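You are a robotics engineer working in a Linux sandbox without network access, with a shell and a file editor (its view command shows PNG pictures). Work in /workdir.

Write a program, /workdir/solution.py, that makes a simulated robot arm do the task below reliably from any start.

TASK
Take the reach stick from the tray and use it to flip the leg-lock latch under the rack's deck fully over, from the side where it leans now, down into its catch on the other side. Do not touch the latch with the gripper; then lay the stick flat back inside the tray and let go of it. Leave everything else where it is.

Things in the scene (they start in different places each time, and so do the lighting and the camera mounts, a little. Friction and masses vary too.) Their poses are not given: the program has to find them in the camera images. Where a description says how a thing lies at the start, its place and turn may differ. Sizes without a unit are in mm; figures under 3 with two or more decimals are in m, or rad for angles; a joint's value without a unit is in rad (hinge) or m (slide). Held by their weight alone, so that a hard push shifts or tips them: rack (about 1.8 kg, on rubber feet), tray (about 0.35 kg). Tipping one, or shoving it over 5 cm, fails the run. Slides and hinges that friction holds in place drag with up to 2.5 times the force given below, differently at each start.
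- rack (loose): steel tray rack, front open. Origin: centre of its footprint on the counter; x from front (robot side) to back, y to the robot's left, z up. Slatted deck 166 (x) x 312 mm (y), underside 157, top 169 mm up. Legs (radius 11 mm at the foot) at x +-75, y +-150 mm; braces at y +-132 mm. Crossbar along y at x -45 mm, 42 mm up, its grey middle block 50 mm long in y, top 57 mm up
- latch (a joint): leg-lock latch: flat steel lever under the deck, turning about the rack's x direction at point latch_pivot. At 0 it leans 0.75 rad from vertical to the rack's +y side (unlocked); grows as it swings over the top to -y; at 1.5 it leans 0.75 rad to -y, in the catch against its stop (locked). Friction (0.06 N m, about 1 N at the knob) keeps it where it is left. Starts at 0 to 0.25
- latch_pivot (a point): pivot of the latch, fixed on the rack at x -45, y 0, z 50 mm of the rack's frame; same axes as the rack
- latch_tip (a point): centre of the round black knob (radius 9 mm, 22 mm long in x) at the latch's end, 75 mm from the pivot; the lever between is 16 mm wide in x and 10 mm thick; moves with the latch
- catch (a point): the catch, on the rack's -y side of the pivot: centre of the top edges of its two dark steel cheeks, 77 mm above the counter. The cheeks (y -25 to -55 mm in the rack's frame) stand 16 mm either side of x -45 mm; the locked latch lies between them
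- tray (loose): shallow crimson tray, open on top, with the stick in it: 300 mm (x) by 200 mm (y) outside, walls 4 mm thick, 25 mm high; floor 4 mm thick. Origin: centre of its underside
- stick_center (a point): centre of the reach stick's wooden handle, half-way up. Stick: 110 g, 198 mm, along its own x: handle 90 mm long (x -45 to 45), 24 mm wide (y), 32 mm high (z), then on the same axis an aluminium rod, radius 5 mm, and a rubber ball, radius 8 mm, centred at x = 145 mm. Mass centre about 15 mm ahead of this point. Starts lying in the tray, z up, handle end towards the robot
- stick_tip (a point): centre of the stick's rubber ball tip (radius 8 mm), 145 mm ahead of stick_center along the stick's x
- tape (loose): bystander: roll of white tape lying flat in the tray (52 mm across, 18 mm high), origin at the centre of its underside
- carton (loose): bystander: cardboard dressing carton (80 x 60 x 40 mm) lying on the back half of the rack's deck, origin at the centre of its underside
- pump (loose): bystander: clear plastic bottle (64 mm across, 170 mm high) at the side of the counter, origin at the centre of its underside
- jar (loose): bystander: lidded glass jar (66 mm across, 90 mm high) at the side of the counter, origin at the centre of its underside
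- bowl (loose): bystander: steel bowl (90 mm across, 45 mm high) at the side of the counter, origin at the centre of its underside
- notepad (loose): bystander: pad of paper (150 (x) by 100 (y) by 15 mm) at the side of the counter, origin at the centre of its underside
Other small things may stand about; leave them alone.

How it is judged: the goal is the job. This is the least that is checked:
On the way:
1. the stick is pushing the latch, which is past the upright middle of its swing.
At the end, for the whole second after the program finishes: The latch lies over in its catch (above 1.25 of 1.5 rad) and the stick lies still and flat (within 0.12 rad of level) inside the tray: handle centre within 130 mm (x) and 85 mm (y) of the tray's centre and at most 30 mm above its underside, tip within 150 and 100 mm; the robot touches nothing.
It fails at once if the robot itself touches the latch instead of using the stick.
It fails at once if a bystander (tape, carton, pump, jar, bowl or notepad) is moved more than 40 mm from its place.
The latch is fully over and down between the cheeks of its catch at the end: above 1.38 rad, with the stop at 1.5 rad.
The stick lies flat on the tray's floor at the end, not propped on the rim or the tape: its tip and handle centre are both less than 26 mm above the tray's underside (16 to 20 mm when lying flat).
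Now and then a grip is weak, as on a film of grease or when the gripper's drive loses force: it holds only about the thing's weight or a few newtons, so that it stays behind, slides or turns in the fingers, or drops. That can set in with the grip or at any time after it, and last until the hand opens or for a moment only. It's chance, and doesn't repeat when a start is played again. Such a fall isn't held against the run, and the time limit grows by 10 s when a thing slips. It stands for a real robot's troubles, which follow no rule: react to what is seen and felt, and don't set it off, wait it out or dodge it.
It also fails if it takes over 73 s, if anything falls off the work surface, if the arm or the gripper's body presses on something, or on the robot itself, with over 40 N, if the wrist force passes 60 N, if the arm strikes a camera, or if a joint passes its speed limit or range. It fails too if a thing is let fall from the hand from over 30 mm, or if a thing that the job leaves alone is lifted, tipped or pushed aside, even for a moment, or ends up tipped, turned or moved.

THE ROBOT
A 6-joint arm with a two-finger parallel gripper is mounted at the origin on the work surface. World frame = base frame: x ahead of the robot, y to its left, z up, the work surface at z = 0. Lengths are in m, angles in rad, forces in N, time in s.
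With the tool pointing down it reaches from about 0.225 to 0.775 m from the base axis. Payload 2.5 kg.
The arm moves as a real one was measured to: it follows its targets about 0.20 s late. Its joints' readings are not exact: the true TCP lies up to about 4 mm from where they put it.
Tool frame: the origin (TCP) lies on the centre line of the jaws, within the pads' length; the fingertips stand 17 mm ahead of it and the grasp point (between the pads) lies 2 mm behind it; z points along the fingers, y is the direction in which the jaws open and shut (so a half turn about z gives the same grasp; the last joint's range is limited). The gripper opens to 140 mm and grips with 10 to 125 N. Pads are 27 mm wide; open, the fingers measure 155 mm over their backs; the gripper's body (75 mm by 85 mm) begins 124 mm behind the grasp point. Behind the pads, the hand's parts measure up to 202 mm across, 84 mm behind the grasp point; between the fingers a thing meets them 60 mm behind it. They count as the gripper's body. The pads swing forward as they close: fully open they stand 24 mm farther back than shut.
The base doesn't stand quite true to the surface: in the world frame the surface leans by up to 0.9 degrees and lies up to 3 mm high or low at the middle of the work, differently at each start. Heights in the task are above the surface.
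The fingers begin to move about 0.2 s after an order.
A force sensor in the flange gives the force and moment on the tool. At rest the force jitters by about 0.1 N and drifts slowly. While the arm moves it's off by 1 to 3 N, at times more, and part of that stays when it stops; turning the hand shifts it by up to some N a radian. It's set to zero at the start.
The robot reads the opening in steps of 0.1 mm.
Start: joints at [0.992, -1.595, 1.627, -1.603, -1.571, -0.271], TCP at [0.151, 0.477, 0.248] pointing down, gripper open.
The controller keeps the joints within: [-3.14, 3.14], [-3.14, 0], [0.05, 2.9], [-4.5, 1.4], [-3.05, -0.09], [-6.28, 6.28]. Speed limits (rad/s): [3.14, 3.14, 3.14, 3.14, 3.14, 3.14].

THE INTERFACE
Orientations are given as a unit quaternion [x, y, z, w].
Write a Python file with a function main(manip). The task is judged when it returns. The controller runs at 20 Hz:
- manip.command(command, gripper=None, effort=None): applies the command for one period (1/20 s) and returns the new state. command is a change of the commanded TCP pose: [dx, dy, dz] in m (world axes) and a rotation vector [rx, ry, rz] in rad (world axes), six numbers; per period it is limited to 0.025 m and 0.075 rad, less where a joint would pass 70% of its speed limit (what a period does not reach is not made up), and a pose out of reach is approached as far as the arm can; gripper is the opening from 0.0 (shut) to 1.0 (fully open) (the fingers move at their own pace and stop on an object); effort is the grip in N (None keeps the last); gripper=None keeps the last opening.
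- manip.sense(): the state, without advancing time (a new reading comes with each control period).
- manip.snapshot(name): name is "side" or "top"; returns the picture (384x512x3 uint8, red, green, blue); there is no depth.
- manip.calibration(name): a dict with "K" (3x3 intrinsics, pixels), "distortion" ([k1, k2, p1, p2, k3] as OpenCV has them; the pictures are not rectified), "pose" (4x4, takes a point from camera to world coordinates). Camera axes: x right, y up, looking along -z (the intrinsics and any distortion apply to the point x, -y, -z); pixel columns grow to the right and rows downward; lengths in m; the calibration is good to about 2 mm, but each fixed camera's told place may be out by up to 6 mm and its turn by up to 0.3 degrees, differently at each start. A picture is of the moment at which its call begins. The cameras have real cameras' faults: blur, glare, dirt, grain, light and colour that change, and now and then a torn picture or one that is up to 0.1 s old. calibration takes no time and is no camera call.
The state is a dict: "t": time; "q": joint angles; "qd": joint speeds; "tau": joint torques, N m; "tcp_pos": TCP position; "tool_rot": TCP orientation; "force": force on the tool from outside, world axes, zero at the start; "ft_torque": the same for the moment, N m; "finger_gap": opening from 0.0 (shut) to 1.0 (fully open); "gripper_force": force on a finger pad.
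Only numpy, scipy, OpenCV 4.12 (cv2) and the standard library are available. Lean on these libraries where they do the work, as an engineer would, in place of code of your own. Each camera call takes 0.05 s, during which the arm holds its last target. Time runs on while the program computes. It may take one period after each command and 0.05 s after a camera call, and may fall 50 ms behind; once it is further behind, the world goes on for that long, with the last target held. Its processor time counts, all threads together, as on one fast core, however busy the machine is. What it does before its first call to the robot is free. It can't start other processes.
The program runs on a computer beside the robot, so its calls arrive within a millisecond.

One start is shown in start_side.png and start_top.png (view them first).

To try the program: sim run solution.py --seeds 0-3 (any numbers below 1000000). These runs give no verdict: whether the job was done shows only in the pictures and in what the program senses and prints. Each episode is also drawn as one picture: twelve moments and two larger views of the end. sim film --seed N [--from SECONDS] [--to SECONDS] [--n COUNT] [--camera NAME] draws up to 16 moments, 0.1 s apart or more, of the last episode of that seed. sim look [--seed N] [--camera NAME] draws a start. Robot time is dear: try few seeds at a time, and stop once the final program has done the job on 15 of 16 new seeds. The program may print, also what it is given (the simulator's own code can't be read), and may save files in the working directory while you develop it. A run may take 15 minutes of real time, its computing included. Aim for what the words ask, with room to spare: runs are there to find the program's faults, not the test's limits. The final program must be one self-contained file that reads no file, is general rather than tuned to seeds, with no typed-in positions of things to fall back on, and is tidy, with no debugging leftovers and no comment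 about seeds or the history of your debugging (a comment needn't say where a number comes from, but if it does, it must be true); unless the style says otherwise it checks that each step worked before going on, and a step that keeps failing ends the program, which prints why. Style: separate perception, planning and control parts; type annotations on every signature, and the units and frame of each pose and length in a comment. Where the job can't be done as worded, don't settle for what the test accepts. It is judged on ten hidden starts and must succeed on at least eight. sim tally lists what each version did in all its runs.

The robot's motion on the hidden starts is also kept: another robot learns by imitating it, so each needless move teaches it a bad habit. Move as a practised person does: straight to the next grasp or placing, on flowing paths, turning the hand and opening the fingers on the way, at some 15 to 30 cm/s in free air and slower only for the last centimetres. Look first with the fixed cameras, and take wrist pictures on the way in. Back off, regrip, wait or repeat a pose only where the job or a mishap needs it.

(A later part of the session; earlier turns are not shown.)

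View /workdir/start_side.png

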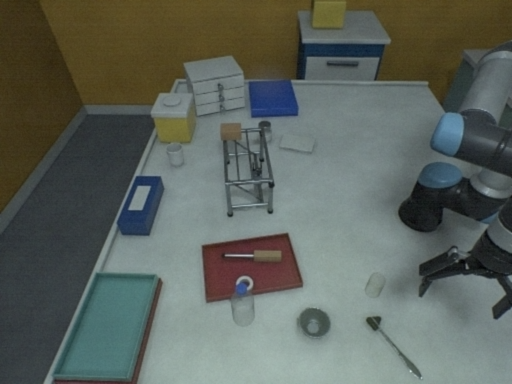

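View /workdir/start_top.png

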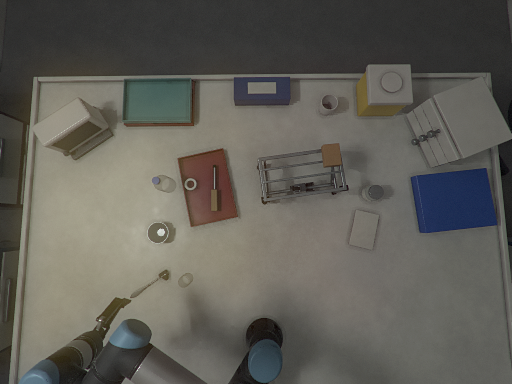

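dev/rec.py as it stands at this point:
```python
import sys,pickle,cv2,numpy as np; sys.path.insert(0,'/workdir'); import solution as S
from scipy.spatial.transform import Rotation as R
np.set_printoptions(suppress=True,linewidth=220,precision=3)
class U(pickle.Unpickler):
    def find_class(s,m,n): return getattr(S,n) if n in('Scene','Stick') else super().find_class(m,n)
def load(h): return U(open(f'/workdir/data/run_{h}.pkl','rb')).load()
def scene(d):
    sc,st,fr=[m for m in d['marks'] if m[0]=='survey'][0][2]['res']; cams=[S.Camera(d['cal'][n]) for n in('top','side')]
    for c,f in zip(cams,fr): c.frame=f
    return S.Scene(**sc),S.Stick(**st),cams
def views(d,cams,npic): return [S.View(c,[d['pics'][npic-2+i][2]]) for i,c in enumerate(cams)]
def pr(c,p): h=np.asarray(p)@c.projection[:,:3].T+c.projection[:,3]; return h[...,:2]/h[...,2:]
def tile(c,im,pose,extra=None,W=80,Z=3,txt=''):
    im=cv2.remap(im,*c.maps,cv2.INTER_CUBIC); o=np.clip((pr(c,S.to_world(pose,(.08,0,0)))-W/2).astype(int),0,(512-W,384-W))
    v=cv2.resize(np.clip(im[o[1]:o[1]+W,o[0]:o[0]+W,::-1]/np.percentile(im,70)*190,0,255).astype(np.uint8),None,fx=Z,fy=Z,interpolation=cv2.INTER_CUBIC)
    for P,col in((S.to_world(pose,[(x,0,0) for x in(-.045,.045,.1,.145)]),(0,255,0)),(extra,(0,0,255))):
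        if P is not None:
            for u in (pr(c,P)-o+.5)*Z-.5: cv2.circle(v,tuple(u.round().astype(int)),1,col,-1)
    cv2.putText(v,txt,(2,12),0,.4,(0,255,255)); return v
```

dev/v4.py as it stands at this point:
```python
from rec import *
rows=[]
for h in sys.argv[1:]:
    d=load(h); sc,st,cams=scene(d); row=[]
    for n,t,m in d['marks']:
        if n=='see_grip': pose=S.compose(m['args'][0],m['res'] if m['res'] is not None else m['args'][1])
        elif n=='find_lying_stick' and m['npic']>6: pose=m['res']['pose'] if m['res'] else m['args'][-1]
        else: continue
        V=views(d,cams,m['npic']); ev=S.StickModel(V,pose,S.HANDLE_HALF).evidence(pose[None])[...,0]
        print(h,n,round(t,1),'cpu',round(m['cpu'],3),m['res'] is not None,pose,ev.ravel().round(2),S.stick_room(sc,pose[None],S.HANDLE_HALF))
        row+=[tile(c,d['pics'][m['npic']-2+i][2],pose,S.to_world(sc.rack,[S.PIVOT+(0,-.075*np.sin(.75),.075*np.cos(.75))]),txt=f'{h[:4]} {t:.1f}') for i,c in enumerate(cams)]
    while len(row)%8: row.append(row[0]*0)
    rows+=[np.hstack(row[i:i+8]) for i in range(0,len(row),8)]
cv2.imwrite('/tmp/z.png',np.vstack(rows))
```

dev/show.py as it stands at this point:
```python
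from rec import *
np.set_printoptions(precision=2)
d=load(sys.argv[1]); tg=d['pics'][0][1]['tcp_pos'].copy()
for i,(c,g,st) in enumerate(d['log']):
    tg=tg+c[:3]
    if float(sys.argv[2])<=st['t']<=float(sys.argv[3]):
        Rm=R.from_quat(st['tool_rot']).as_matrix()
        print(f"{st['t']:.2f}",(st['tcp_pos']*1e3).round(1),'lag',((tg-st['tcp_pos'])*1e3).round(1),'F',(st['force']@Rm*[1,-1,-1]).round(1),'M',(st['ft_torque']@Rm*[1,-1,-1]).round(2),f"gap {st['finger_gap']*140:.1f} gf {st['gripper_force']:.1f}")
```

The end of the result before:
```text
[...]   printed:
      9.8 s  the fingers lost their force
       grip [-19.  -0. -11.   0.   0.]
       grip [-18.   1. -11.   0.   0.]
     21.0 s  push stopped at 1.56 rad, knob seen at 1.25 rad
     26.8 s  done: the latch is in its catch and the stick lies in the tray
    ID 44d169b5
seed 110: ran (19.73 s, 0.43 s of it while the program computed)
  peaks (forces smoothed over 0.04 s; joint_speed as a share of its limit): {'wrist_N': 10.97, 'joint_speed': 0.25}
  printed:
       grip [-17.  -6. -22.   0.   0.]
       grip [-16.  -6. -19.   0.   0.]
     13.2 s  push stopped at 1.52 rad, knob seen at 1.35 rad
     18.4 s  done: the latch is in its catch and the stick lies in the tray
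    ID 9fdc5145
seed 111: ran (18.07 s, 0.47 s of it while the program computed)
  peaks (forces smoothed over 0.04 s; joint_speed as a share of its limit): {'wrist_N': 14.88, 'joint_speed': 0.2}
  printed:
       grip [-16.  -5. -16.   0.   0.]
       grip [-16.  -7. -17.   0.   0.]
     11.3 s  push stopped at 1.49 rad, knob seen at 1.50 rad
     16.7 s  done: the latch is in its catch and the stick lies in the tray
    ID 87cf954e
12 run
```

```bash
cd /workdir/dev; python3 - <<'E'
from rec import *
for h in 'c7342d55 523fcdf2 27e80fb3 44d169b5'.split():
    d=load(h); L=[s for _,_,s in d['log']]; i=next(k for k,s in enumerate(L) if s['gripper_force']>1)
    print(h,L[i]['t']); print(' '.join(f"{s['gripper_force']:.0f}/{s['finger_gap']*140:.1f}/z{s['tcp_pos'][2]*1e3:.0f}" for s in L[i-2:i+62]))
E
python3 v4.py a2d940c4 44d169b5 9fdc5145
```

View /tmp/z.png

```text
c7342d55 4.1167
0/48.1/z32 0/35.6/z32 12/23.4/z32 62/21.0/z32 62/21.0/z32 61/21.0/z32 61/21.0/z33 61/21.0/z34 11/23.5/z36 3/23.8/z39 65/20.3/z42 65/20.3/z42 65/20.3/z40 65/20.3/z40 65/20.3/z41 65/20.3/z44 65/20.3/z48 65/20.3/z54 65/20.3/z60 65/20.3/z68 65/20.3/z75 65/20.3/z82 65/20.3/z89 65/20.3/z94 65/20.3/z97 65/20.3/z99 65/20.3/z99 65/20.3/z98 65/20.3/z94 65/20.3/z89 65/20.3/z82 65/20.3/z76 65/20.3/z71 65/20.3/z65 65/20.3/z61 65/20.3/z57 65/20.3/z53 65/20.3/z51 65/20.3/z49 65/20.3/z47 65/20.3/z45 65/20.3/z44 65/20.3/z42 65/20.3/z41 65/20.3/z39 67/20.3/z38 67/20.3/z38 67/20.3/z38 66/20.3/z38 66/20.3/z38 66/20.3/z38 0/30.2/z38 0/42.6/z38 0/55.1/z38 0/58.0/z38 0/58.0/z38 0/58.0/z39 0/58.0/z40 0/58.0/z42 0/58.0/z45 0/58.0/z50 0/58.0/z55 0/58.0/z59 0/58.0/z64
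523fcdf2 5.1083
0/48.1/z32 0/35.6/z32 12/23.4/z32 61/20.7/z32 61/20.7/z32 60/20.7/z32 60/20.7/z33 60/20.7/z34 12/23.4/z36 65/20.3/z39 65/20.3/z42 65/20.3/z41 65/20.3/z40 65/20.3/z40 65/20.3/z41 65/20.3/z44 65/20.3/z48 65/20.3/z54 65/20.3/z60 65/20.3/z68 65/20.3/z75 65/20.3/z81 65/20.3/z87 65/20.3/z91 65/20.3/z94 65/20.3/z96 65/20.3/z97 65/20.3/z97 65/20.3/z97 65/20.3/z95 65/20.3/z93 65/20.3/z89 65/20.3/z83 65/20.3/z78 65/20.3/z72 65/20.3/z67 65/20.3/z62 65/20.3/z58 65/20.3/z54 65/20.3/z52 65/20.3/z49 65/20.3/z47 65/20.3/z46 65/20.3/z44 65/20.3/z42 65/20.3/z41 65/20.3/z40 65/20.3/z38 65/20.3/z37 65/20.3/z36 66/20.3/z35 67/20.3/z35 67/20.3/z35 66/20.3/z35 66/20.3/z35 66/20.3/z35 0/30.2/z35 0/42.6/z35 0/55.1/z35 0/58.0/z35 0/58.0/z35 0/58.0/z36 0/58.0/z37 0/58.0/z39
27e80fb3 4.35
0/48.1/z32 0/35.6/z32 11/23.4/z32 61/21.2/z32 61/21.2/z32 61/21.2/z32 60/21.2/z33 45/22.1/z34 20/23.1/z36 18/23.2/z39 17/23.2/z42 17/23.2/z41 17/23.2/z40 17/23.2/z40 17/23.2/z41 17/23.2/z44 17/23.2/z48 17/23.2/z53 17/23.2/z60 17/23.2/z68 17/23.2/z76 17/23.2/z84 17/23.2/z91 17/23.2/z97 17/23.2/z102 17/23.2/z105 17/23.2/z107 17/23.2/z107 17/23.2/z107 17/23.2/z105 17/23.2/z103 17/23.2/z99 17/23.2/z94 17/23.2/z88 17/23.2/z82 17/23.2/z76 17/23.2/z71 17/23.2/z66 17/23.2/z61 17/23.2/z57 17/23.2/z54 17/23.2/z51 17/23.2/z49 17/23.2/z47 17/23.2/z45 17/23.2/z44 17/23.2/z42 17/23.2/z41 17/23.2/z39 17/23.2/z38 17/23.2/z37 17/23.2/z36 17/23.2/z35 17/23.2/z34 17/23.2/z34 17/23.2/z33 17/23.2/z32 17/23.2/z32 17/23.2/z31 17/23.2/z31 17/23.2/z30 17/23.2/z30 17/23.2/z29 17/23.2/z29
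44d169b5 5.125
0/48.1/z32 0/35.6/z32 12/23.4/z32 61/21.3/z32 61/21.3/z32 61/21.3/z32 61/21.3/z33 61/21.3/z34 33/22.5/z36 30/22.6/z39 29/22.8/z42 29/22.8/z41 29/22.8/z40 29/22.8/z40 29/22.8/z41 29/22.8/z44 29/22.8/z48 29/22.8/z54 29/22.8/z60 29/22.8/z68 29/22.8/z76 29/22.8/z83 29/22.8/z90 29/22.8/z95 29/22.8/z99 29/22.8/z101 29/22.8/z101 29/22.8/z99 29/22.8/z95 29/22.8/z90 29/22.8/z83 29/22.8/z77 29/22.8/z71 29/22.8/z66 29/22.8/z61 29/22.8/z57 29/22.8/z54 29/22.8/z51 29/22.8/z49 29/22.8/z47 29/22.8/z45 29/22.8/z44 29/22.8/z42 29/22.8/z41 29/22.8/z39 29/22.8/z38 29/22.8/z37 29/22.8/z36 29/22.8/z35 29/22.8/z34 29/22.8/z34 29/22.8/z33 29/22.8/z32 29/22.8/z32 29/22.8/z32 29/22.8/z31 29/22.8/z31 29/22.8/z31 29/22.8/z32 0/32.8/z32 0/45.1/z32 0/56.6/z32 0/58.0/z32 0/58.0/z32
a2d940c4 see_grip 6.8 cpu 0.076 False [ 0.347 -0.077  0.084 -0.258  0.   ] [-0.    0.21  1.2   0.37  0.39  1.04] [-0.165]
a2d940c4 see_grip 7.1 cpu 0.081 False [ 0.347 -0.077  0.084 -0.259  0.   ] [-0.02  0.23  1.26  0.4   0.43  1.06] [-0.165]
a2d940c4 see_grip 12.0 cpu 0.079 False [ 0.321 -0.176  0.105 -0.258 -0.   ] [0.34 0.45 1.22 0.41 0.65 0.96] [-0.221]
a2d940c4 see_grip 12.4 cpu 0.081 False [ 0.321 -0.176  0.105 -0.258 -0.   ] [0.34 0.48 1.24 0.38 0.65 0.98] [-0.221]
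a2d940c4 find_lying_stick 17.5 cpu 0.105 True [ 0.534  0.09   0.02  -0.27   0.   ] [1.85 1.49 0.91 0.73 0.67 0.73] [0.03]
44d169b5 find_lying_stick 9.9 cpu 0.161 True [ 0.536 -0.207  0.02  -0.256  0.   ] [1.77 1.2  0.9  0.64 0.71 0.75] [0.03]
44d169b5 see_grip 16.0 cpu 0.091 True [ 0.348  0.323  0.085 -0.267  0.   ] [0.86 0.57 1.33 0.51 0.83 1.2 ] [-0.48]
44d169b5 see_grip 21.1 cpu 0.084 True [ 0.326  0.222  0.106 -0.266 -0.   ] [0.36 0.71 1.39 0.56 0.77 1.1 ] [-0.38]
44d169b5 find_lying_stick 26.8 cpu 0.15 True [ 0.539 -0.209  0.02  -0.258  0.   ] [1.75 1.22 0.86 0.64 0.73 0.74] [0.033]
9fdc5145 see_grip 8.3 cpu 0.079 True [ 0.449  0.223  0.074 -0.122  0.   ] [0.84 0.75 1.31 0.54 0.83 1.1 ] [-0.428]
9fdc5145 see_grip 13.3 cpu 0.085 True [ 0.44   0.128  0.101 -0.122 -0.   ] [-0.02  0.72  1.21  0.56  0.81  1.09] [-0.336]
9fdc5145 find_lying_stick 18.4 cpu 0.135 True [ 0.576 -0.232  0.02  -0.121  0.   ] [1.47 1.36 0.87 0.71 0.51 0.88] [0.032]
```

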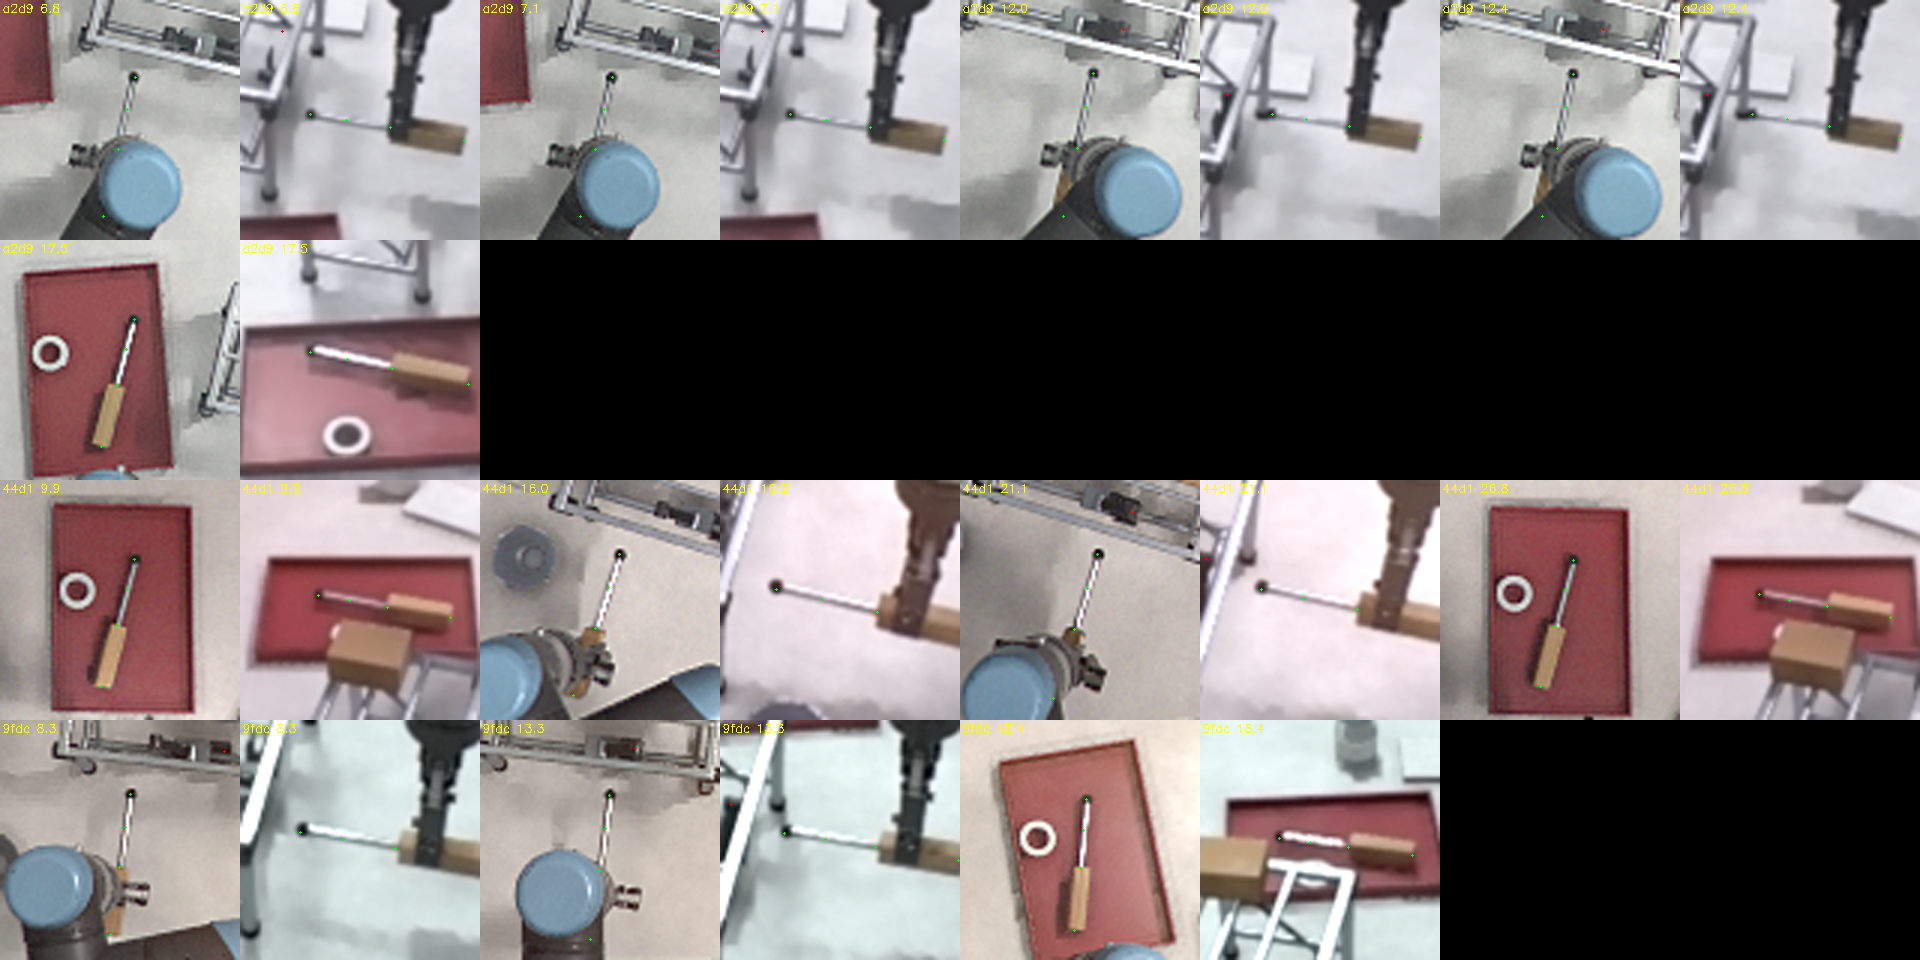

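```bash
cd /workdir/dev; cat > g1.py <<'E'
from rec import *
import glob,os
for f in sorted(glob.glob('/workdir/data/run_*.pkl'),key=os.path.getmtime)[-int(sys.argv[1]):]:
    d=load(f[-12:-4]); L=[s for _,_,s in d['log']]; G=[g for _,g,_ in d['log']]
    for i in [k for k in range(1,len(L)) if L[k]['gripper_force']>1 and L[k-1]['gripper_force']<=1 and G[k]==0]:
        j=next((k for k in range(i,len(L)) if G[k]>0),len(L)); gf=np.array([s['gripper_force'] for s in L[i:j]]); fz=[s['force'][2]-L[i-2]['force'][2] for s in L[i:i+9]]
        ev=[(round(L[i+k]['t']-L[i]['t'],2),int(gf[k])) for k in range(9,len(gf)) if abs(gf[k]-gf[k-1])>3]
        print(f[-12:-4],gf[:9].astype(int),'Fz',np.round(fz).astype(int),'gap',round(L[i+2]['finger_gap']*140,1),ev[:6])
E
python3 g1.py 40; python3 show.py 27e80fb3 4.2 4.9
```

```text
60f2faf5 [11 60 61 61 61 61 61 61 61] Fz [14  8 10 10 10 10 11 11  8] gap 21.0 [(0.5, 12), (0.55, 7), (0.95, 65)]
8191205f [11 61 61 61 61 61 61 61 61] Fz [15  6  8  8  9  9  9  9  9] gap 21.3 [(4.2, 65)]
df72adfa [11 60 61 60 60 60 60 60 60] Fz [10  2  3  0 -1 -2 -2 -3 -3] gap 21.2 []
a19c57d7 [13 60 60 60 60 60 60 60 60] Fz [13  4  4  1 -2 -2 -2 -3 -3] gap 21.2 []
1d4cca56 [19 59 59 59 58 58 58 58 54] Fz [13  3  4  2 -1 -2 -2 -3 -3] gap 21.0 [(0.45, 45), (5.51, 65)]
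8d68312b [18 59 59 58 58 58 58 58 58] Fz [14  5  5  1 -2 -2 -3 -3 -2] gap 21.2 []
8d68312b [ 9 59 59 59] Fz [ 6  5  5  2  1 -1 -1 -1  0] gap 19.8 []
613c0f48 [10 60 60 60 60 60 60 60 60] Fz [12  3  4  1 -2 -2 -2 -3 -3] gap 20.7 []
697dd45a [11 61 61 61 61 61 61 61 61] Fz [16  3  4  1 -2 -2 -2 -2 -2] gap 21.0 []
094d47ba [11 61 61 60 60 60 60 60 60] Fz [15  3  4  1 -2 -2 -2 -2 -2] gap 21.2 []
566dabf8 [10 61 61 60 60 60 60 60 60] Fz [13  3  4  1 -2 -2 -3 -3 -2] gap 20.7 []
df00c093 [10 60 60 60 60 60 60 60 60] Fz [14  3  4  1 -2 -3 -3 -3 -3] gap 20.9 []
c49157cd [10 61 61 61 60 60 60 60 60] Fz [13  2  4  1 -2 -3 -3 -2 -2] gap 20.9 []
6e7156c7 [10 11 10 10 10 10 10 10 10] Fz [10  1 -1 -1 -2 -2 -2 -2 -2] gap 23.5 []
d681d9c6 [ 1 16] Fz [ 1 11  3  4  1 -2 -1 -1 -1] gap 21.0 []
d681d9c6 [15 60 60 60 59 59 59 59 59] Fz [12  3  4  1 -1 -1 -2 -3 -3] gap 21.0 []
bbb037ac [ 1 11 61 61 61 60 60 60 60] Fz [ 2 14  3  4  1 -2 -3 -3 -2] gap 21.0 []
bbb037ac [20 58 58 58 57 57 57 57 57] Fz [11  4  5  3 -2 -2 -3 -3 -2] gap 20.6 []
bbb037ac [13 61 61 60 60 60 60 60 60] Fz [14  3  4  1 -2 -2 -3 -3 -3] gap 21.0 []
264c0f9d [10 61 61 60 60 60 60 60 60] Fz [14  3  4  1 -2 -2 -2 -3 -3] gap 20.9 []
264c0f9d [21 60 59 59 59 59 59 59 59] Fz [ 2  5  4  1 -2 -2 -2 -3 -3] gap 29.2 []
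8b6b529d [12 60 60 60 60 60 60 60 60] Fz [15  5  4  1 -1 -2 -2 -2 -2] gap 21.5 []
8b6b529d [10 60 60 60 60 60 60 60 60] Fz [15  3  4  1 -2 -2 -3 -2 -1] gap 20.9 [(6.03, 45), (6.08, 10), (6.12, 65)]
31ba8b72 [10 60 60 60 60 60 60 60 60] Fz [12  4  5  1 -2 -2 -3 -4 -3] gap 20.7 []
31ba8b72 [59 59 59 59 59 59 59 59 59] Fz [ 6  5  3 -1 -2 -2 -2 -1 -1] gap 27.9 []
d0baf730 [11 61 61 60 60 60 60 60 60] Fz [15  4  5  1 -2 -1 -2 -3 -3] gap 21.2 []
d0baf730 [11 60 60 60 60 60 60 60 60] Fz [15  5  5  1 -2 -2 -3 -3 -3] gap 21.2 []
b5943123 [ 2 11 61 61 60 60 60 60 60] Fz [ 5 13  3  4  1 -2 -3 -4 -3] gap 21.3 []
b5943123 [13 59 59 59 59 59 59 59 59] Fz [16  6  7  1 -2 -3 -2 -3 -3] gap 29.4 []
82d3bec8 [13 60 60 60 60 60 60 60 60] Fz [12  3  4  1 -1 -2 -2 -2 -2] gap 20.7 []
82d3bec8 [ 9 60 60 60 60 59 59 59 59] Fz [ 5  3  3  2 -1 -1 -1 -1 -1] gap 20.7 []
2d762281 [11 60 60 60 60 60 60 60 60] Fz [13  4  5  1 -2 -2 -2 -3 -2] gap 20.7 []
44b87895 [10 60 60 60 60 60 60 60 60] Fz [13  3  4  1 -2 -2 -2 -2 -3] gap 20.9 []
18f5145d [11 61 61 60 60 60 60 60 60] Fz [12  3  4  1 -2 -3 -3 -3 -3] gap 20.9 []
a2d940c4 [10 60 60 60 59 59 59 59 59] Fz [11  3  4  1 -2 -2 -3 -3 -3] gap 20.9 []
425a2ccf [12 61 61 61 60 60 60 60 60] Fz [15  3  4  1 -2 -2 -2 -2 -2] gap 21.2 []
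2eb958ee [10 60 60 60 60 60 60 60 60] Fz [12  3  4  1 -2 -2 -3 -3 -3] gap 20.9 []
523fcdf2 [12 60 60 60 60 60 11 65 65] Fz [14  3  5  2 -1 -2 -2 -3  1] gap 20.7 []
523fcdf2 [10 60 60 60 60 60 60 60 60] Fz [12  3  4  1 -2 -2 -2 -3 -2] gap 20.7 []
c7342d55 [11 61 61 61 61 61 10  2 65] Fz [15  3  4  1 -1 -2 -2 -1  2] gap 21.0 []
c7342d55 [10 61 61 60 60 60 60 60 60] Fz [13  2  3  0 -2 -1 -2 -2 -2] gap 21.0 []
9fdc5145 [10 61 61 60 60 60 60 60 60] Fz [13  3  4  1 -2 -2 -3 -4 -3] gap 20.9 []
27e80fb3 [11 60 60 60 60 44 19 17 17] Fz [15  3  4  1 -2 -2 -2 -2  1] gap 21.2 []
27e80fb3 [11 60 60 60 60 60 60 60 60] Fz [13  3  4  1 -2 -2 -3 -3 -2] gap 21.2 []
87cf954e [12 61 61 61 60 60 60 60 60] Fz [13  3  4  1 -2 -2 -2 -2 -2] gap 21.0 []
44d169b5 [11 61 61 60 60 60 33 29 29] Fz [11  3  3  1 -2 -2 -2 -2  1] gap 21.3 []
44d169b5 [11 61 61 60 60 60 60 60 60] Fz [11  3  4  1 -2 -2 -2 -3 -2] gap 21.3 []
4.20 [597.9  65.4  32.2] lag [ 0.  -0.  -0.2] F [ 1.4 -1.7  0.5] M [-0.02 -0.02  0.  ] gap 58.0 gf 0.0
4.25 [597.9  65.4  32.1] lag [ 0.   0.  -0.1] F [ 1.5 -1.9  0.1] M [-0.03 -0.02  0.01] gap 48.1 gf 0.0
4.30 [597.9  65.4  32.1] lag [-0.  -0.  -0.1] F [ 1.6 -1.8 -0.1] M [-0.04 -0.02  0.02] gap 35.6 gf 0.0
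4.35 [597.9  65.4  32.1] lag [-0.  -0.  -0.1] F [ -1.4 -13.8  14.6] M [-1.8   0.77  0.05] gap 23.4 gf 11.1
4.40 [598.2  65.3  32.4] lag [-0.3  0.1 -0.4] F [ 1.6 -2.4  3.2] M [-0.11 -0.08  0.02] gap 21.2 gf 60.8
4.45 [598.2  65.3  32.4] lag [-0.3  0.1  0.8] F [ 1.4 -2.4  4. ] M [-0.09  0.04  0.01] gap 21.2 gf 60.8
4.50 [598.2  65.3  32.4] lag [-0.3  0.   3. ] F [ 1.9 -2.3  1. ] M [-0.09 -0.12  0.03] gap 21.2 gf 60.6
4.55 [597.9  65.4  32.6] lag [0. 0. 7.] F [ 1.6 -2.  -1.7] M [-0.04 -0.02  0.02] gap 21.2 gf 60.4
4.60 [597.7  65.4  33.6] lag [ 0.2 -0.  11.9] F [ 1.6 -1.6 -2. ] M [-0.03 -0.01  0.02] gap 22.1 gf 44.6
4.65 [597.7  65.4  35.6] lag [ 0.2 -0.  17.3] F [ 1.9 -2.6 -1.7] M [-0.02 -0.03  0.02] gap 23.1 gf 19.8
4.70 [597.7  65.4  38.9] lag [ 0.  -0.  -3.3] F [ 1.4 -2.4 -1.8] M [-0.03  0.02  0.02] gap 23.2 gf 17.5
4.75 [598.1  65.4  41.8] lag [-0.5  0.  -5. ] F [ 1.9 -2.   1.1] M [-0.03 -0.09  0.  ] gap 23.2 gf 17.2
4.80 [598.2  65.4  41.4] lag [-0.6  0.  -2.4] F [ 1.3 -2.1 -0.7] M [-0.03 -0.05  0.01] gap 23.2 gf 17.1
4.85 [597.8  65.4  40.1] lag [-0.2  0.   3.1] F [ 1.5 -2.1 -2.1] M [-0.02 -0.02  0.02] gap 23.2 gf 17.1
4.90 [597.6  65.4  39.8] lag [ 0.1 -0.   9.3] F [ 1.5 -2.1 -2.1] M [-0.03 -0.    0.03] gap 23.2 gf 17.1
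```

```bash
cd /workdir/dev; python3 show.py 27e80fb3 6.7 8.1; echo; python3 show.py 44d169b5 7.7 8.4; echo;  python3 show.py 60f2faf5 4.9 5.6;  echo; python3 - <<'E'
from rec import *
d=load('1d4cca56'); print(' '.join(f"{s['t']:.1f}:{s['gripper_force']:.0f}" for _,_,s in d['log'] if 5<s['t']<11.5)[::1])
E
```

```text
6.70 [607.8  37.1  37.9] lag [ 0.1 -0.  -3.6] F [ 2.  -2.5 -0.3] M [-0.05 -0.03  0.01] gap 23.2 gf 17.1
6.75 [607.7  37.1  36.8] lag [ 0.1 -0.  -3.1] F [ 2.2 -2.  -1. ] M [-0.05 -0.03  0.03] gap 23.2 gf 17.1
6.80 [607.7  37.1  35.9] lag [ 0.1 -0.  -2.7] F [ 2.  -2.1 -0.6] M [-0.03 -0.04  0.03] gap 23.2 gf 17.1
6.85 [607.8  37.1  35.1] lag [ 0.1 -0.  -2.5] F [ 2.1 -1.8 -0.6] M [-0.03 -0.04  0.02] gap 23.2 gf 17.1
6.90 [607.8  37.1  34.3] lag [ 0.1 -0.  -2.4] F [ 2.3 -1.9 -0.8] M [-0.03 -0.04  0.02] gap 23.2 gf 17.1
6.95 [607.8  37.   33.7] lag [ 0.1 -0.  -2.3] F [ 1.8 -2.1 -0.5] M [-0.04 -0.04  0.01] gap 23.2 gf 17.1
7.00 [607.8  37.1  33. ] lag [ 0.1 -0.  -2.3] F [ 1.8 -2.1 -0.6] M [-0.04 -0.04  0.01] gap 23.2 gf 17.1
7.05 [607.8  37.   32.4] lag [ 0.1 -0.  -2.2] F [ 1.7 -2.2 -0.9] M [-0.05 -0.01  0.03] gap 23.2 gf 17.1
7.10 [607.8  37.   31.9] lag [ 0.   0.  -2.3] F [ 1.7 -2.3  2.3] M [-0.05  0.1   0.02] gap 23.2 gf 17.2
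7.15 [607.9  37.   31.4] lag [-0.1  0.  -2.4] F [ 1.4 -2.   2.5] M [-0.04  0.01  0.01] gap 23.2 gf 17.1
7.20 [608.   37.   30.9] lag [-0.1  0.  -2.4] F [ 1.5 -1.9  2.4] M [-0.02 -0.01  0.  ] gap 23.2 gf 17.1
7.25 [608.   37.   30.3] lag [-0.1  0.  -2.5] F [ 2.  -2.2  2.2] M [-0.01 -0.01  0.01] gap 23.2 gf 17.1
7.30 [608.   37.   29.7] lag [-0.1  0.  -2.5] F [ 1.8 -1.9  2.6] M [-0.02 -0.02  0.01] gap 23.2 gf 17.1
7.35 [608.   37.   29.1] lag [-0.2  0.  -2.5] F [ 1.9 -1.8  2.5] M [ 0.01 -0.02  0.02] gap 23.2 gf 17.1
7.40 [608.   37.   28.5] lag [-0.2  0.  -2.2] F [ 1.7 -2.   2.5] M [ 0.   -0.02  0.03] gap 23.2 gf 17.1
7.45 [608.  37.  28.] lag [-0.2  0.  -2. ] F [ 1.8 -1.9  2. ] M [ 0.01 -0.03  0.01] gap 23.2 gf 17.1
7.50 [608.   37.   27.4] lag [-0.1  0.  -1.4] F [ 1.6 -2.   2.4] M [ 0.01 -0.02  0.02] gap 23.2 gf 17.1
7.55 [608.  37.  27.] lag [-0.1  0.  -1. ] F [ 1.6 -1.8  2.5] M [ 0.01 -0.02  0.02] gap 23.4 gf 17.1
7.60 [608.   37.   26.7] lag [-0.1  0.  -0.7] F [ 1.8 -2.   2.2] M [ 0.01 -0.01  0.03] gap 23.4 gf 17.1
7.65 [608.   37.   26.5] lag [-0.1  0.  -0.5] F [ 1.5 -2.1  2.2] M [ 0.01 -0.02  0.01] gap 23.4 gf 17.1
7.70 [608.   37.   26.4] lag [-0.1  0.  -0.4] F [ 1.6 -2.   2.3] M [ 0.01 -0.02  0.02] gap 23.4 gf 17.1
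7.75 [607.9  37.   26.2] lag [-0.   0.  -0.2] F [ 1.8 -2.2  0.6] M [-0.03 -0.03  0.02] gap 33.2 gf 0.0
7.80 [607.8  37.   26.1] lag [ 0.   0.  -0.1] F [ 1.9 -2.2  0.4] M [-0.06 -0.02  0.01] gap 45.7 gf 0.0
7.85 [607.8  37.   26. ] lag [ 0. -0. -0.] F [ 1.8 -2.2  0.5] M [-0.03 -0.02  0.02] gap 56.8 gf 0.0
7.90 [607.8  37.   26. ] lag [0.  0.  1.1] F [ 1.6 -1.9  0.3] M [-0.03 -0.03  0.02] gap 58.0 gf 0.0
7.95 [607.8  37.   26.1] lag [ 0.  -0.   3.3] F [ 1.8 -2.   0.1] M [-0.04 -0.02  0.01] gap 58.0 gf 0.0
8.00 [607.8  37.   26.5] lag [ 0.1 -0.   7.1] F [ 1.8 -2.1 -0.1] M [-0.04 -0.02  0.01] gap 58.0 gf 0.0
8.05 [607.7  37.   27.6] lag [ 0.1 -0.  12. ] F [ 1.6 -2.2 -0.6] M [-0.03 -0.03  0.02] gap 58.0 gf 0.0
8.10 [607.7  37.1  29.7] lag [ 0.2 -0.  17. ] F [ 1.9 -2.  -1.5] M [-0.04 -0.05  0.01] gap 58.0 gf 0.0

7.72 [ 551.4 -209.1   31.5] lag [-0.1  0.   0.5] F [0.9 3.1 3.9] M [ 0.22  0.07 -0.02] gap 22.8 gf 29.2
7.78 [ 551.4 -209.1   31.2] lag [-0.1  0.   0.8] F [1.6 2.8 3.8] M [ 0.17 -0.04 -0.03] gap 22.8 gf 29.2
7.83 [ 551.4 -209.    31.3] lag [-0.1  0.   0.7] F [1.5 2.1 0.4] M [ 0.03 -0.06 -0.01] gap 22.8 gf 28.9
7.88 [ 551.2 -209.    31.4] lag [ 0.1 -0.   0.6] F [ 1.3  2.3 -0.3] M [ 0.05  0.   -0.02] gap 22.8 gf 28.8
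7.92 [ 551.2 -209.    31.5] lag [ 0.1 -0.1  0.5] F [ 1.3  2.3 -0.5] M [ 0.02 -0.   -0.01] gap 22.8 gf 28.8
7.97 [ 551.3 -209.    31.7] lag [ 0.  -0.   0.3] F [1.5 2.2 0.5] M [ 0.04 -0.02 -0.02] gap 32.8 gf 0.0
8.03 [ 551.3 -209.    31.8] lag [ 0.  -0.   0.2] F [1.3 2.2 0.7] M [ 0.04  0.01 -0.02] gap 45.1 gf 0.0
8.07 [ 551.3 -209.    31.9] lag [-0.  -0.   0.1] F [1.4 1.9 0.6] M [ 0.04 -0.   -0.01] gap 56.6 gf 0.0
8.12 [ 551.3 -209.    31.9] lag [-0.  -0.   1.2] F [1.1 2.  0.4] M [ 0.03 -0.01 -0.02] gap 58.0 gf 0.0
8.18 [ 551.3 -209.    32. ] lag [ 0.  -0.   3.3] F [1.3 1.8 0.2] M [ 0.04  0.01 -0.03] gap 58.0 gf 0.0
8.22 [ 551.2 -209.    32.5] lag [ 0.1 -0.   7. ] F [1.5 2.  0.1] M [ 0.03 -0.01 -0.  ] gap 58.0 gf 0.0
8.28 [ 551.2 -209.    33.6] lag [ 0.1 -0.1 11.8] F [ 2.1  2.  -0.9] M [ 0.02  0.02 -0.02] gap 58.0 gf 0.0
8.32 [ 551.1 -208.9   35.7] lag [ 0.1 -0.1 16.9] F [ 2.1  2.3 -0.7] M [ 0.    0.01 -0.02] gap 58.0 gf 0.0
8.38 [ 551.1 -208.9   39. ] lag [ 0.1 -0.1 19.5] F [ 1.9  2.5 -0.9] M [ 0.02  0.02 -0.02] gap 58.0 gf 0.0

4.92 [554.3 -68.6  32.7] lag [-0.4  0.2 -0.7] F [-10.3  -1.6  10.5] M [-0.07  0.85 -0.07] gap 21.0 gf 61.2
4.97 [554.4 -68.6  32.7] lag [-0.4  0.2 -0.7] F [-8.1 -1.6  7.6] M [-0.    0.03 -0.06] gap 21.0 gf 61.2
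5.02 [554.4 -68.6  32.7] lag [-0.5  0.2 -0.7] F [-9.3 -1.6  8.6] M [-0.04  0.34 -0.06] gap 21.0 gf 61.2
5.07 [554.2 -68.6  32.4] lag [-0.3  0.1 -0.4] F [-7.8 -1.8  1.6] M [-0.05 -0.1  -0.06] gap 23.4 gf 12.3
5.12 [554.  -68.5  32.2] lag [-0.1  0.1 -0.2] F [-7.9 -1.5  1.3] M [-0.03 -0.05 -0.06] gap 23.7 gf 7.7
5.17 [554.  -68.5  32.1] lag [-0.1  0.  -0.1] F [-8.1 -1.4  1.1] M [-0.03 -0.03 -0.06] gap 23.7 gf 7.1
5.22 [554.  -68.5  32.1] lag [-0.1  0.  -0.1] F [-8.1 -1.4  1.3] M [-0.05 -0.04 -0.06] gap 23.7 gf 7.0
5.27 [554.  -68.5  32.1] lag [-0.1  0.   1.1] F [-8.1 -1.3  1.3] M [-0.04 -0.03 -0.06] gap 23.7 gf 7.0
5.32 [553.9 -68.5  32.1] lag [-0.   0.   3.4] F [-8.2 -1.5  0.1] M [-0.01  0.02 -0.08] gap 23.7 gf 6.9
5.37 [553.8 -68.4  32.5] lag [ 0.1 -0.   7.4] F [-8.2 -1.5 -0.4] M [-0.01  0.04 -0.07] gap 23.7 gf 6.8
5.42 [553.8 -68.4  33.6] lag [ 0.2 -0.  12.4] F [-8.  -1.6 -1.3] M [-0.03  0.04 -0.06] gap 23.7 gf 6.7
5.47 [553.7 -68.4  35.8] lag [ 0.2 -0.1 17.3] F [-8.3 -1.6 -1.4] M [-0.04  0.06 -0.05] gap 23.7 gf 6.3
5.52 [553.7 -68.4  39.2] lag [ 0.2 -0.1 19.4] F [-8.3 -1.4 -1.7] M [-0.01  0.1  -0.06] gap 20.3 gf 65.5
5.57 [553.8 -68.4  43.7] lag [ 0.1 -0.  18.7] F [-7.2 -0.7 -1.3] M [-0.01  0.07 -0.06] gap 20.3 gf 65.2

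5.0:0 5.1:0 5.1:19 5.2:60 5.2:60 5.3:60 5.3:59 5.4:59 5.4:59 5.5:59 5.5:55 5.6:46 5.6:45 5.7:44 5.7:44 5.8:44 5.8:44 5.9:44 5.9:44 6.0:44 6.0:44 6.1:44 6.1:44 6.2:44 6.2:44 6.3:44 6.3:44 6.4:44 6.4:44 6.5:44 6.5:44 6.6:44 6.6:44 6.7:44 6.7:44 6.8:44 6.8:44 6.9:44 6.9:44 7.0:44 7.0:44 7.1:44 7.1:44 7.2:44 7.2:44 7.3:44 7.3:44 7.4:44 7.4:44 7.5:44 7.5:44 7.6:44 7.6:44 7.7:44 7.7:44 7.8:44 7.8:44 7.9:44 7.9:44 8.0:44 8.0:44 8.1:44 8.1:44 8.2:44 8.2:44 8.3:44 8.3:44 8.4:44 8.4:44 8.5:44 8.5:44 8.6:44 8.6:44 8.7:44 8.7:44 8.8:44 8.8:44 8.9:44 8.9:44 9.0:44 9.0:44 9.2:44 9.3:44 9.3:44 9.4:44 9.4:44 9.5:44 9.5:44 9.6:44 9.6:44 9.7:44 9.7:44 9.8:44 9.8:44 9.9:44 9.9:44 10.0:44 10.0:44 10.1:44 10.1:44 10.2:44 10.2:44 10.3:44 10.3:44 10.4:44 10.4:44 10.5:44 10.5:44 10.6:43 10.6:66 10.7:66 10.7:66 10.8:66 10.8:66 10.9:66 10.9:66 11.0:66 11.0:66 11.1:66 11.1:66 11.2:66 11.2:66 11.3:66 11.3:66 11.4:66 11.4:66 11.5:66
```

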